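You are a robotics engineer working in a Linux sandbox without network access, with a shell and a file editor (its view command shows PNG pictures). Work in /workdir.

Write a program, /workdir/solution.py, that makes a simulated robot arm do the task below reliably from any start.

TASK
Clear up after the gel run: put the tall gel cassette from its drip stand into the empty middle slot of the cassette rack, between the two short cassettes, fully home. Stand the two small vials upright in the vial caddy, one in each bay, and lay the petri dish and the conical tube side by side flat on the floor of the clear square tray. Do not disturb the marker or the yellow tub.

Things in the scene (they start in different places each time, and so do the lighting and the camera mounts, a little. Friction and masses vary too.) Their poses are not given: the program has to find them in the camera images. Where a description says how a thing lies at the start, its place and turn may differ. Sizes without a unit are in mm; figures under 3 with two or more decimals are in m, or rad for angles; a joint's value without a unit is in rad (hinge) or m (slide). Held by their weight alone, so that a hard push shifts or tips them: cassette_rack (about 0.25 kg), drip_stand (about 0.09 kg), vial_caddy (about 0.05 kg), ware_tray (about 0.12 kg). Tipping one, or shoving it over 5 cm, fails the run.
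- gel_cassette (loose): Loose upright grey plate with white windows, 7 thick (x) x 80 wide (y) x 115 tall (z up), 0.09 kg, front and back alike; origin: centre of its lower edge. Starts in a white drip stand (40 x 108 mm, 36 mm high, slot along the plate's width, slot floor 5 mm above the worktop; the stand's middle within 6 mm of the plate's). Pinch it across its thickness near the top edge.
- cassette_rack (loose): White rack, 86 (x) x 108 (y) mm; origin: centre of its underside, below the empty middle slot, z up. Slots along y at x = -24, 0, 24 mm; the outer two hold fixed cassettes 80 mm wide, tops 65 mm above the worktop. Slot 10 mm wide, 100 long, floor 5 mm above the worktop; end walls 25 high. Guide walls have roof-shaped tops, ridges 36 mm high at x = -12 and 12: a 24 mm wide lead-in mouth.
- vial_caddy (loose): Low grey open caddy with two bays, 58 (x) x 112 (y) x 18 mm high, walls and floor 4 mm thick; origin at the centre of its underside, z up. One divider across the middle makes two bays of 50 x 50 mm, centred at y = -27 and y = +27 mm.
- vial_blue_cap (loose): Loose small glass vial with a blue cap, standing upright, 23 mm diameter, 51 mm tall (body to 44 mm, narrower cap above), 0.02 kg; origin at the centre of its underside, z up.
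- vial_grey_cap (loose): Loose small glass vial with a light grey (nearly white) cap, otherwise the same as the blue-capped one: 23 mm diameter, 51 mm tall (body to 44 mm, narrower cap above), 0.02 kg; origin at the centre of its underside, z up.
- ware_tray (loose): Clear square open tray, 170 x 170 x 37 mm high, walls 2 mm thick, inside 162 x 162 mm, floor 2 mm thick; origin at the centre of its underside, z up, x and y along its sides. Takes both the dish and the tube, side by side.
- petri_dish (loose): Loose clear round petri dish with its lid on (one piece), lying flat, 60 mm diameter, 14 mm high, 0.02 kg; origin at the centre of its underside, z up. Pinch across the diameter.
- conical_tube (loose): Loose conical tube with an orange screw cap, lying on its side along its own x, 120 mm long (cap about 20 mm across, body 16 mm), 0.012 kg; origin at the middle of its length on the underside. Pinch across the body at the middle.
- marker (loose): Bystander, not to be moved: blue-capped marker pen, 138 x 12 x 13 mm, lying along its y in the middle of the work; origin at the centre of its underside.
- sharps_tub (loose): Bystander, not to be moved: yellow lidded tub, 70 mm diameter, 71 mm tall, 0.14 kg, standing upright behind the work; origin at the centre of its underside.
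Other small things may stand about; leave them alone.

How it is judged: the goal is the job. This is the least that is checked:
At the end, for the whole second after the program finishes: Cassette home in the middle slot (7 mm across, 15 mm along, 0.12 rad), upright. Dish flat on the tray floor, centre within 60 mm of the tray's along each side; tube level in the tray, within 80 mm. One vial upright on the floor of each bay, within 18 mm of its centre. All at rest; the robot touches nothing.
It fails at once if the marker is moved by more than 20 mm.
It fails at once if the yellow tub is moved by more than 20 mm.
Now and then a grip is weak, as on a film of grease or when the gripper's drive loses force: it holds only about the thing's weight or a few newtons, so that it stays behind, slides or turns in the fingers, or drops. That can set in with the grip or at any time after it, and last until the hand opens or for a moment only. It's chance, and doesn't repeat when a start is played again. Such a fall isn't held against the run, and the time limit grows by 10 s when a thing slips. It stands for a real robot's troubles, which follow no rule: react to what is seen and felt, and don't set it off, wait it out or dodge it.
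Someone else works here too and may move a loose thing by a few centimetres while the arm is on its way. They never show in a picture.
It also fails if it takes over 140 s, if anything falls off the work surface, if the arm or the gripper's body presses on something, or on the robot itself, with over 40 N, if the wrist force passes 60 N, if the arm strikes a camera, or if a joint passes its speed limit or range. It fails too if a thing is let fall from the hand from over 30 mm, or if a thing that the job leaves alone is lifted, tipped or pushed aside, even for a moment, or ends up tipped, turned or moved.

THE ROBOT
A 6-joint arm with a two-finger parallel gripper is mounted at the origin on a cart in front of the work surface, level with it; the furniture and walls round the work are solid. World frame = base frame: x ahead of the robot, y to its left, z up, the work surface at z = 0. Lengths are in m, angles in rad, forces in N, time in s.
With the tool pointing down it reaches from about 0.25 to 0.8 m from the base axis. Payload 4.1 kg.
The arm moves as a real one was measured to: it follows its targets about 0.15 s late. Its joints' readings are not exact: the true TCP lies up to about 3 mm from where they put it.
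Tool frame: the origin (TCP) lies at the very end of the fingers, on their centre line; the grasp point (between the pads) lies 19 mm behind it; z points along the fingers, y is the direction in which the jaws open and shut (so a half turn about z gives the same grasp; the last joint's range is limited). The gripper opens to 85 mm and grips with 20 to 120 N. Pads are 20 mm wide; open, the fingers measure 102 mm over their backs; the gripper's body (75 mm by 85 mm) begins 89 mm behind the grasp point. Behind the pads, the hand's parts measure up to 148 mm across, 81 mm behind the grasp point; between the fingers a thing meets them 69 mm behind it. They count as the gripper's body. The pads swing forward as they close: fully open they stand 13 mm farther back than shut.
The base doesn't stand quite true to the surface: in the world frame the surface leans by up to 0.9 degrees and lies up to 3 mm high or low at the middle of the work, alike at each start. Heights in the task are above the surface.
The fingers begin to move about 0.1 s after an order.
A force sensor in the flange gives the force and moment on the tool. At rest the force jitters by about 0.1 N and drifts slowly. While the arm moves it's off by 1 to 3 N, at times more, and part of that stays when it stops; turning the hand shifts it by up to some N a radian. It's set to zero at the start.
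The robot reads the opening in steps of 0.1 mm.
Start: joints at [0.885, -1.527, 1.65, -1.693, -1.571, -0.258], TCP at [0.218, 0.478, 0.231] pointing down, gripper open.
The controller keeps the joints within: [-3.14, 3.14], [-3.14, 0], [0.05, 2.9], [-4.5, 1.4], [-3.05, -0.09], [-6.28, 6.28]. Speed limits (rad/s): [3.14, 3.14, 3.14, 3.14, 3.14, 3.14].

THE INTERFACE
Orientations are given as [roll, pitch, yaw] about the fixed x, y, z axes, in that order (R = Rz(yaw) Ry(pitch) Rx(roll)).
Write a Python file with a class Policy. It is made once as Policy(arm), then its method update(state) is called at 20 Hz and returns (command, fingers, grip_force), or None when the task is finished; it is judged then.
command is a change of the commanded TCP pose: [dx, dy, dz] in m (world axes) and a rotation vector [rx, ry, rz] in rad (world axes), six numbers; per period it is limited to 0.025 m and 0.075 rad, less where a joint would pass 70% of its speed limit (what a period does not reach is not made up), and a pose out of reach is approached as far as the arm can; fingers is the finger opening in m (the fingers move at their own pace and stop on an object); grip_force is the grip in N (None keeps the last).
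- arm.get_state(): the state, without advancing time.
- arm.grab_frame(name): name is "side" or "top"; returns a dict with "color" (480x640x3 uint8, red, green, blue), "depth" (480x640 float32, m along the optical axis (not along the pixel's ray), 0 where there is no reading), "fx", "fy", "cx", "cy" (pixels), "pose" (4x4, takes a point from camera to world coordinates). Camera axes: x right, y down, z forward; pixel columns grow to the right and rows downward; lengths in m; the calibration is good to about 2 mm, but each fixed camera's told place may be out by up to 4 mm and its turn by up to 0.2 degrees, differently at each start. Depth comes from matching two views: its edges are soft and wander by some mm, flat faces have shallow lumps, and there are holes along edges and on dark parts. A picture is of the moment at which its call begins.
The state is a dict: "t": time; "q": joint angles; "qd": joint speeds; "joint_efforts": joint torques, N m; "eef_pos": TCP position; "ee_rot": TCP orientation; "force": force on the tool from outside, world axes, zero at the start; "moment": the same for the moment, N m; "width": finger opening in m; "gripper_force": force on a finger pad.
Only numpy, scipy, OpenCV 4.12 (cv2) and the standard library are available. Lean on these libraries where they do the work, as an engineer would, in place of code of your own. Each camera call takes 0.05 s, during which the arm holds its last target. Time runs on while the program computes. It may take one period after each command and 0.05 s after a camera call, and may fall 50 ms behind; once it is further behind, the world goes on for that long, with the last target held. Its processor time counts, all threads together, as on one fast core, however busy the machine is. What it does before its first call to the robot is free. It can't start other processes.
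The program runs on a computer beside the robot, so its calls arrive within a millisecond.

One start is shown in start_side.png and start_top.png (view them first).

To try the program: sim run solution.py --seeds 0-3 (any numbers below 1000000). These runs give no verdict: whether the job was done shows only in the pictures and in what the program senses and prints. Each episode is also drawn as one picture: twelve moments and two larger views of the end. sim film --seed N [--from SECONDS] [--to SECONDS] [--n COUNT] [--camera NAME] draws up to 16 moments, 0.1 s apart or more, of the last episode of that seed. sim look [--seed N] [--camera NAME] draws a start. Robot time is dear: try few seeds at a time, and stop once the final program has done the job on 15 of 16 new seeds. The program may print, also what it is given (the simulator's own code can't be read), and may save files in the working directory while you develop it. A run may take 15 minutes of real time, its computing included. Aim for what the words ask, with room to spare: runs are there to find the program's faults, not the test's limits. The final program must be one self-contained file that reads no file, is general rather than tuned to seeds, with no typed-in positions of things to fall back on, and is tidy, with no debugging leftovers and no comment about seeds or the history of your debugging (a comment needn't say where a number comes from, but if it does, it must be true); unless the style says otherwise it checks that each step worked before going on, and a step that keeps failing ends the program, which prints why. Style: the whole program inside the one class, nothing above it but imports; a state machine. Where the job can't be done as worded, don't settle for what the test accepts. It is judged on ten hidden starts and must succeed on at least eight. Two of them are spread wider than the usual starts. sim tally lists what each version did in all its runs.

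View /workdir/start_side.png

View /workdir/start_top.png

```bash
cd /workdir; ls -la; sim --help; sim run --help; sim look --help; sim film --help; nproc; python3 -c "import numpy,scipy,cv2;print(numpy.__version__,scipy.__version__,cv2.__version__)"; python3 -c "import matplotlib"
```

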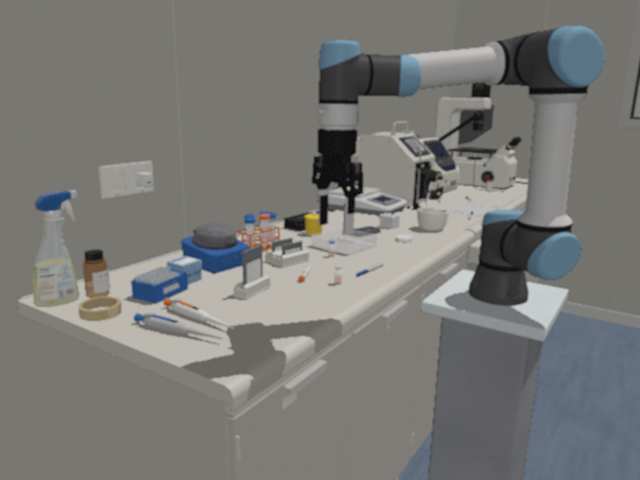

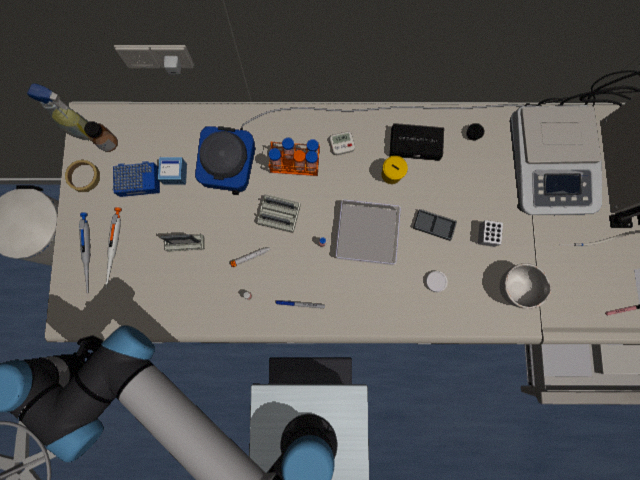

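```text
total 872
drwxr-xr-x  3 agent agent   4096 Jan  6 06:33 .
drwxr-xr-x 23 root  root    4096 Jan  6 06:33 ..
drwxr-xr-x  2 agent agent   4096 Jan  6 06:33 pics
-rw-r--r--  1 agent agent 369142 Jan  1  1970 start_side.png
-rw-r--r--  1 agent agent 505594 Jan  1  1970 start_top.png
usage: sim [-h] {run,look,film,tally} ...

positional arguments:
  {run,look,film,tally}

options:
  -h, --help            show this help message and exit
usage: sim run [-h] [--seeds SEEDS] [--film] program

positional arguments:
  program

options:
  -h, --help     show this help message and exit
  --seeds SEEDS
  --film
usage: sim look [-h] [--seed SEED] [--camera CAMERA]

options:
  -h, --help       show this help message and exit
  --seed SEED
  --camera CAMERA
usage: sim film [-h] [--seed SEED] [--from START] [--to STOP] [--n N]
                [--camera CAMERA]

options:
  -h, --help       show this help message and exit
  --seed SEED
  --from START
  --to STOP
  --n N
  --camera CAMERA
4
2.3.5 1.16.1 4.12.0
Traceback (most recent call last):
  File "<string>", line 1, in <module>
    import matplotlib
ModuleNotFoundError: No module named 'matplotlib'
```

```bash
cd /workdir; mkdir -p data; cat > cap.py <<'E'
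import numpy as np, pickle, time, os
class Policy:
    def __init__(s, arm):
        s.arm=arm
    def update(s, st):
        fr={'top':[],'side':[]}
        for i in range(6):
            fr['top'].append(s.arm.grab_frame('top'))
        for i in range(3):
            fr['side'].append(s.arm.grab_frame('side'))
        fr['st']=st
        n=len(os.listdir('data'))
        pickle.dump(fr,open('data/c%02d.pkl'%n,'wb'))
        print(n, st if n==0 else '')
        return None
E
sim run cap.py --seeds 0-0; ls data pics
```

```text
seed 0: ran (1.75 s)
  peaks (forces smoothed over 0.04 s; joint_speed as a share of its limit): {'wrist_N': 0.02, 'joint_speed': 0.0}
  printed:
    0 {'t': 0.0, 'q': array([ 0.884892, -1.527108,  1.649616, -1.6932  , -1.5708  , -0.25812 ]), 'qd': array([ 0.00071326, -0.00036335, -0.00112056, -0.00053352, -0.00049914,
            0.00021256]), 'joint_efforts': array([ 3.44671096e-03, -2.45623544e+01, -2.29769363e+01, -2.57128274e+00,
            3.81198406e-03,  1.71340143e-02]), 'eef_pos': array([0.21780023, 0.47766923, 0.23115494]), 'ee_rot': array([-3.14156957e+00,  1.01808248e-04,  1.14301200e+00]), 'force': array([0., 0., 0.]), 'moment': array([-4.26964389e-05, -6.00752536e-04,  3.63401457e-04]), 'gripper_force': 0.0, 'width': 0.085412}
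1 run
data:
c00.pkl

pics:
```

```bash
cd /workdir; sim run cap.py --seeds 1-11 | grep -v peaks| tr '\n' ' '; cat > v.py <<'E'
import pickle,numpy as np,cv2
np.set_printoptions(precision=4,suppress=True)
f=pickle.load(open('data/c00.pkl','rb'))
for n in('top','side'):
    a=f[n][0];print({k:v for k,v in a.items() if k not in('color','depth')})
    d=np.array([x['depth'] for x in f[n]]);print(np.median(d.std(0)),(d==0).mean(), np.array([x['color'] for x in f[n]]).std(0).mean())
ims=[]
for i in range(12):
    f=pickle.load(open('data/c%02d.pkl'%i,'rb'))
    ims.append(cv2.resize(f['top'][0]['color'][110:350,110:540,::-1],None,fx=1.4,fy=1.4,interpolation=cv2.INTER_CUBIC))
cv2.imwrite('a.png',np.vstack([np.hstack(ims[i:i+3]) for i in range(0,12,3)]))
E
python3 v.py
```

View /workdir/a.png

```text
seed 1: ran (1.75 s)   printed:     2  seed 2: ran (1.75 s)   printed:     4  seed 3: ran (1.75 s)   printed:     1  seed 4: ran (1.75 s)   printed:     3  seed 5: ran (1.75 s)   printed:     5  seed 6: ran (1.75 s)   printed:     6  seed 7: ran (1.75 s)   printed:     7  seed 8: ran (1.75 s)   printed:     9  seed 9: ran (1.75 s)   printed:     10  seed 10: ran (1.75 s)   printed:     8  seed 11: ran (1.75 s)   printed:     11  11 run {'fx': 478.3697821585365, 'fy': 478.3697821585365, 'cx': 310.45416664478773, 'cy': 232.74967047087475, 'pose': array([[ 0.004 , -0.9863,  0.165 ,  0.3493],
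       [-0.9999, -0.0057, -0.0094,  0.0085],
       [ 0.0102, -0.1649, -0.9863,  1.3347],
       [ 0.    ,  0.    ,  0.    ,  1.    ]])}
0.0031183078 0.04909016927083333 2.1569084760177946
{'fx': 522.2176894042811, 'fy': 522.2176894042811, 'cx': 322.02238696030224, 'cy': 241.77224572626122, 'pose': array([[-0.8478, -0.1255,  0.5152, -0.317 ],
       [-0.5302,  0.2195, -0.819 ,  1.3414],
       [-0.0103, -0.9675, -0.2526,  0.4616],
       [ 0.    ,  0.    ,  0.    ,  1.    ]])}
0.003160045 0.06887586805555555 0.6600514284851468
```

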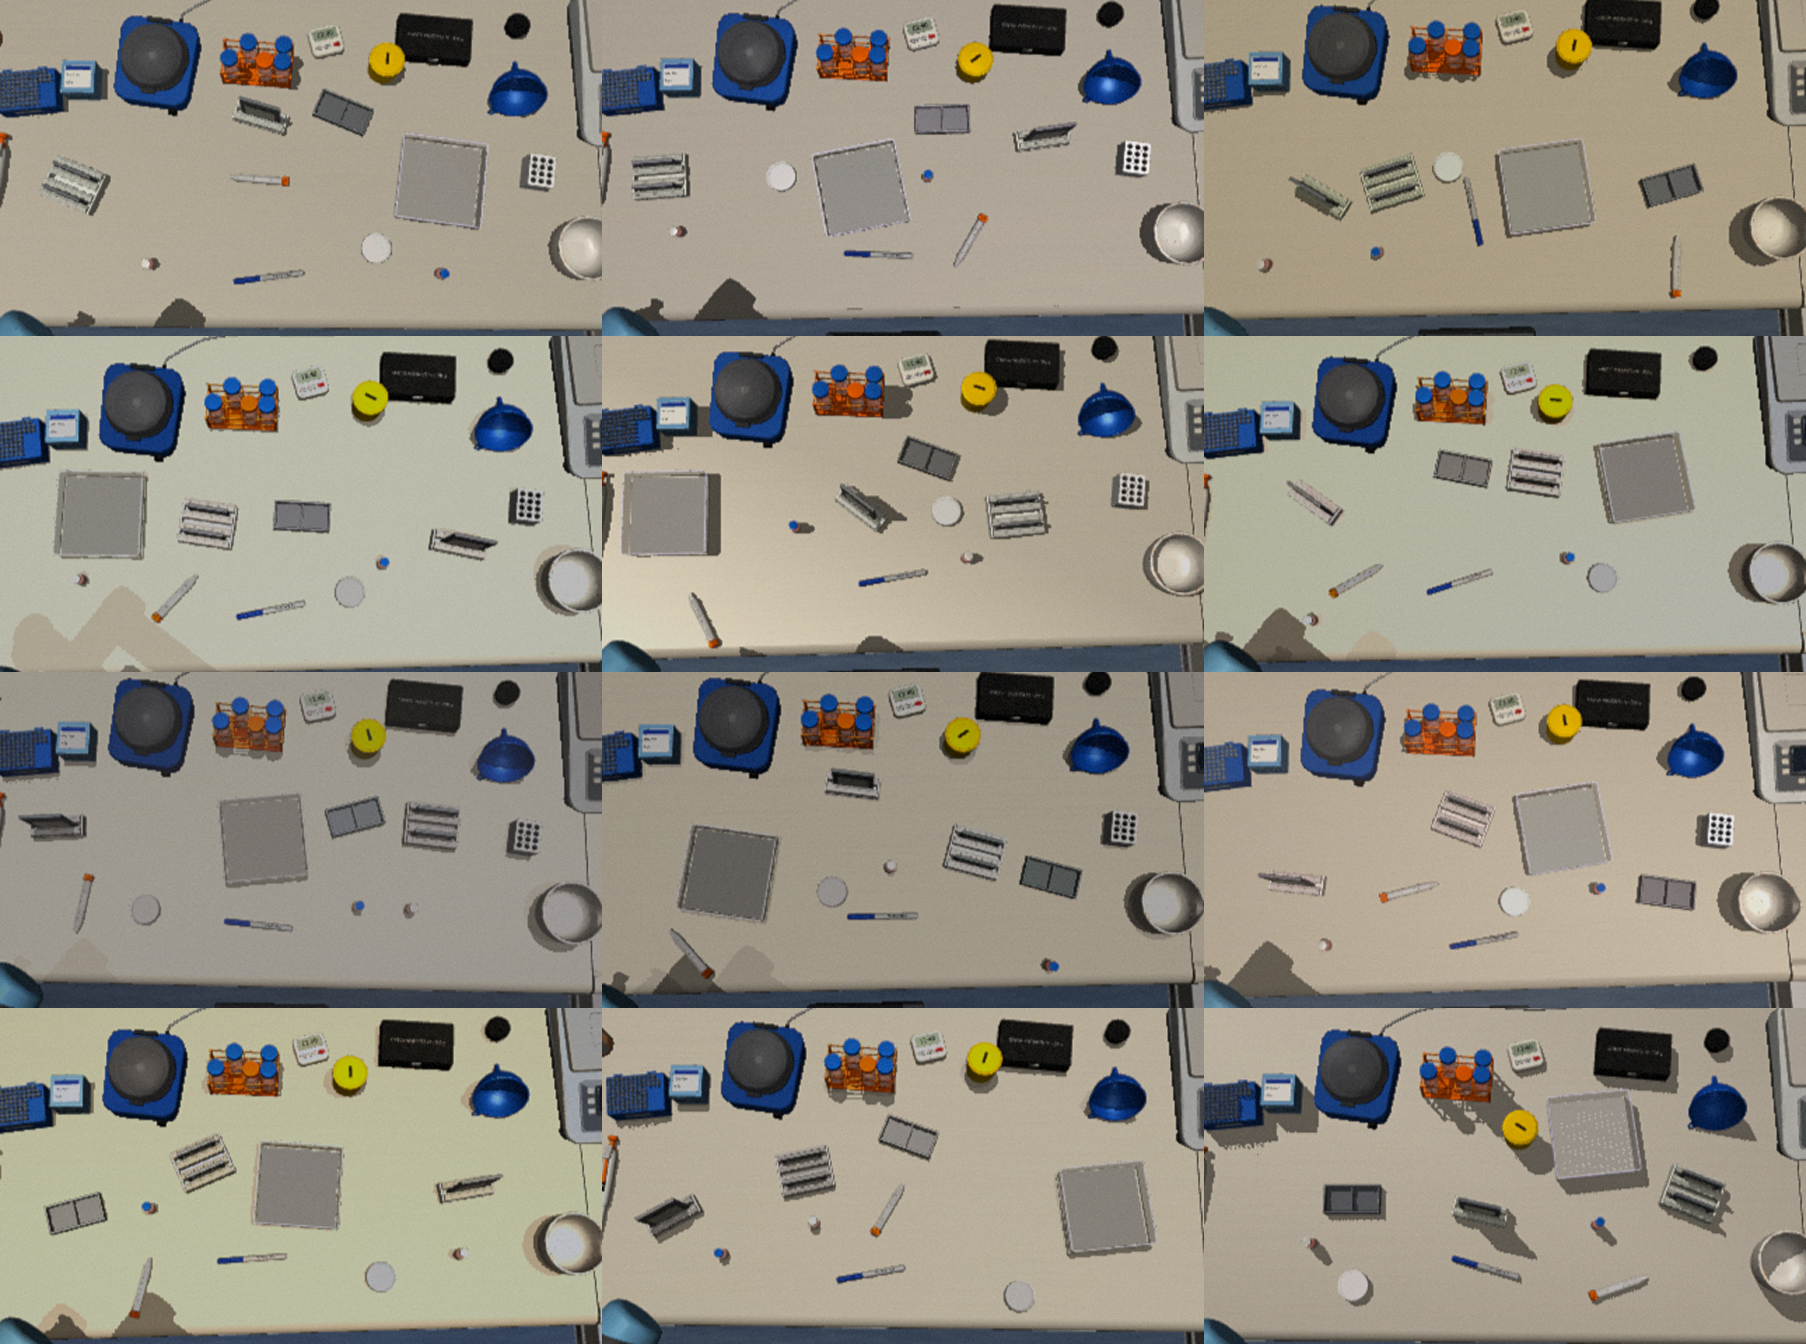

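```bash
cd /workdir; cat > v2.py <<'E'
import pickle,numpy as np,cv2,sys
np.set_printoptions(precision=4,suppress=True)
def cloud(fr):
    d=np.array([x['depth'] for x in fr]);ok=d>0
    dm=d.sum(0)/np.maximum(ok.sum(0),1); a=fr[0]
    v,u=np.mgrid[:480,:640]
    P=np.stack([(u-a['cx'])/a['fx']*dm,(v-a['cy'])/a['fy']*dm,dm],-1)@a['pose'][:3,:3].T+a['pose'][:3,3]
    return P,ok.sum(0)>=len(fr)/2,np.mean([x['color'] for x in fr],0)
def plane(P,ok):
    m=ok&(P[...,0]>.3)&(P[...,0]<.75)&(abs(P[...,1])<.5)&(abs(P[...,2])<.02)
    Q=P[m];A=np.c_[Q[:,:2],np.ones(len(Q))];w=np.ones(len(Q),bool)
    for t in(.01,.005,.004,.003):
        c=np.linalg.lstsq(A[w],Q[w,2],rcond=None)[0];w=abs(A@c-Q[:,2])<t
    return c,(A@c-Q[:,2])[w].std()
if __name__=='__main__':
  for i in range(12):
    f=pickle.load(open('data/c%02d.pkl'%i,'rb'))
    P,ok,c=cloud(f['top']);pl,s=plane(P,ok)
    P2,ok2,c2=cloud(f['side']);print(i,pl,s,*plane(P2,ok2),f['top'][0]['pose'][:3,3],f['top'][0]['fx'])
    if i==int(sys.argv[1]):
        h=P[...,2]-P[...,:2]@pl[:2]-pl[2]
        im=cv2.applyColorMap(np.clip((h+.01)/.08*255,0,255).astype('u1'),cv2.COLORMAP_TURBO);im[~ok]=0
        s=np.s_[130:350,110:540]
        o=np.vstack([im[s],c[s][...,::-1].astype('u1')])
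        cv2.imwrite('a.png',cv2.resize(o,None,fx=4,fy=4,interpolation=cv2.INTER_NEAREST))
        h=P2[...,2]-P2[...,:2]@pl[:2]-pl[2]
        im=cv2.applyColorMap(np.clip((h+.01)/.13*255,0,255).astype('u1'),cv2.COLORMAP_TURBO);im[~ok2]=0
        s=np.s_[180:330,180:480]
        o=np.vstack([im[s],c2[s][...,::-1].astype('u1')])
        cv2.imwrite('b.png',cv2.resize(o,None,fx=5,fy=5,interpolation=cv2.INTER_NEAREST))
E
python3 v2.py 0
```

View /workdir/a.png

View /workdir/b.png

```text
0 [-0.0014 -0.0088 -0.0006] 0.0015105690086275195 [ 0.0034 -0.0104 -0.008 ] 0.001580903034697366 [0.3493 0.0085 1.3347] 478.3697821585365
1 [-0.0028 -0.0105 -0.0015] 0.0015413518199442983 [ 0.0011 -0.0127  0.0054] 0.0015875279525969473 [ 0.3515 -0.0099  1.3539] 478.3697821585365
2 [-0.0019 -0.0062 -0.0024] 0.001546584418080621 [-0.0008 -0.012   0.0022] 0.0015834249721249493 [ 0.3515 -0.0029  1.3319] 478.3697821585365
3 [-0.0022 -0.0065 -0.004 ] 0.0015123019678612672 [ 0.0042 -0.0059 -0.0067] 0.0015831716673205152 [ 0.3533 -0.0045  1.3294] 478.3697821585365
4 [ 0.0012 -0.0059  0.0006] 0.0015163425661996574 [ 0.0095 -0.0026 -0.007 ] 0.0015754153982363373 [ 0.3361 -0.0093  1.3586] 478.3697821585365
5 [-0.0014 -0.0075 -0.0006] 0.0015231949952307963 [ 0.0003 -0.0069  0.0039] 0.0016013094656348308 [ 0.3271 -0.0037  1.3589] 478.3697821585365
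6 [-0.0005 -0.0085 -0.0001] 0.001540160360708886 [ 0.0071 -0.0084  0.0026] 0.0016361367048606254 [ 0.3358 -0.0229  1.3585] 478.3697821585365
7 [ 0.0028 -0.0063 -0.0018] 0.0015094671392394108 [ 0.0084 -0.0105 -0.001 ] 0.0016333026966575289 [0.3533 0.007  1.328 ] 478.3697821585365
8 [-0.0003 -0.0054  0.0002] 0.001524767183018637 [ 0.004  -0.011  -0.0032] 0.001635475950428174 [ 0.3396 -0.0062  1.3619] 478.3697821585365
9 [-0.0024 -0.0069 -0.0031] 0.0015217104205305174 [ 0.0029 -0.0113  0.0028] 0.0016076476849604532 [0.326  0.0036 1.3487] 478.3697821585365
10 [ 0.0004 -0.0091 -0.0047] 0.0015313396577736498 [-0.0017 -0.0036 -0.0061] 0.0015506941020268245 [ 0.3235 -0.0096  1.3549] 478.3697821585365
11 [-0.0033 -0.0084 -0.0055] 0.0015245593179154056 [-0.002  -0.0081  0.0055] 0.0015416274664741712 [ 0.3291 -0.0054  1.3291] 478.3697821585365
```

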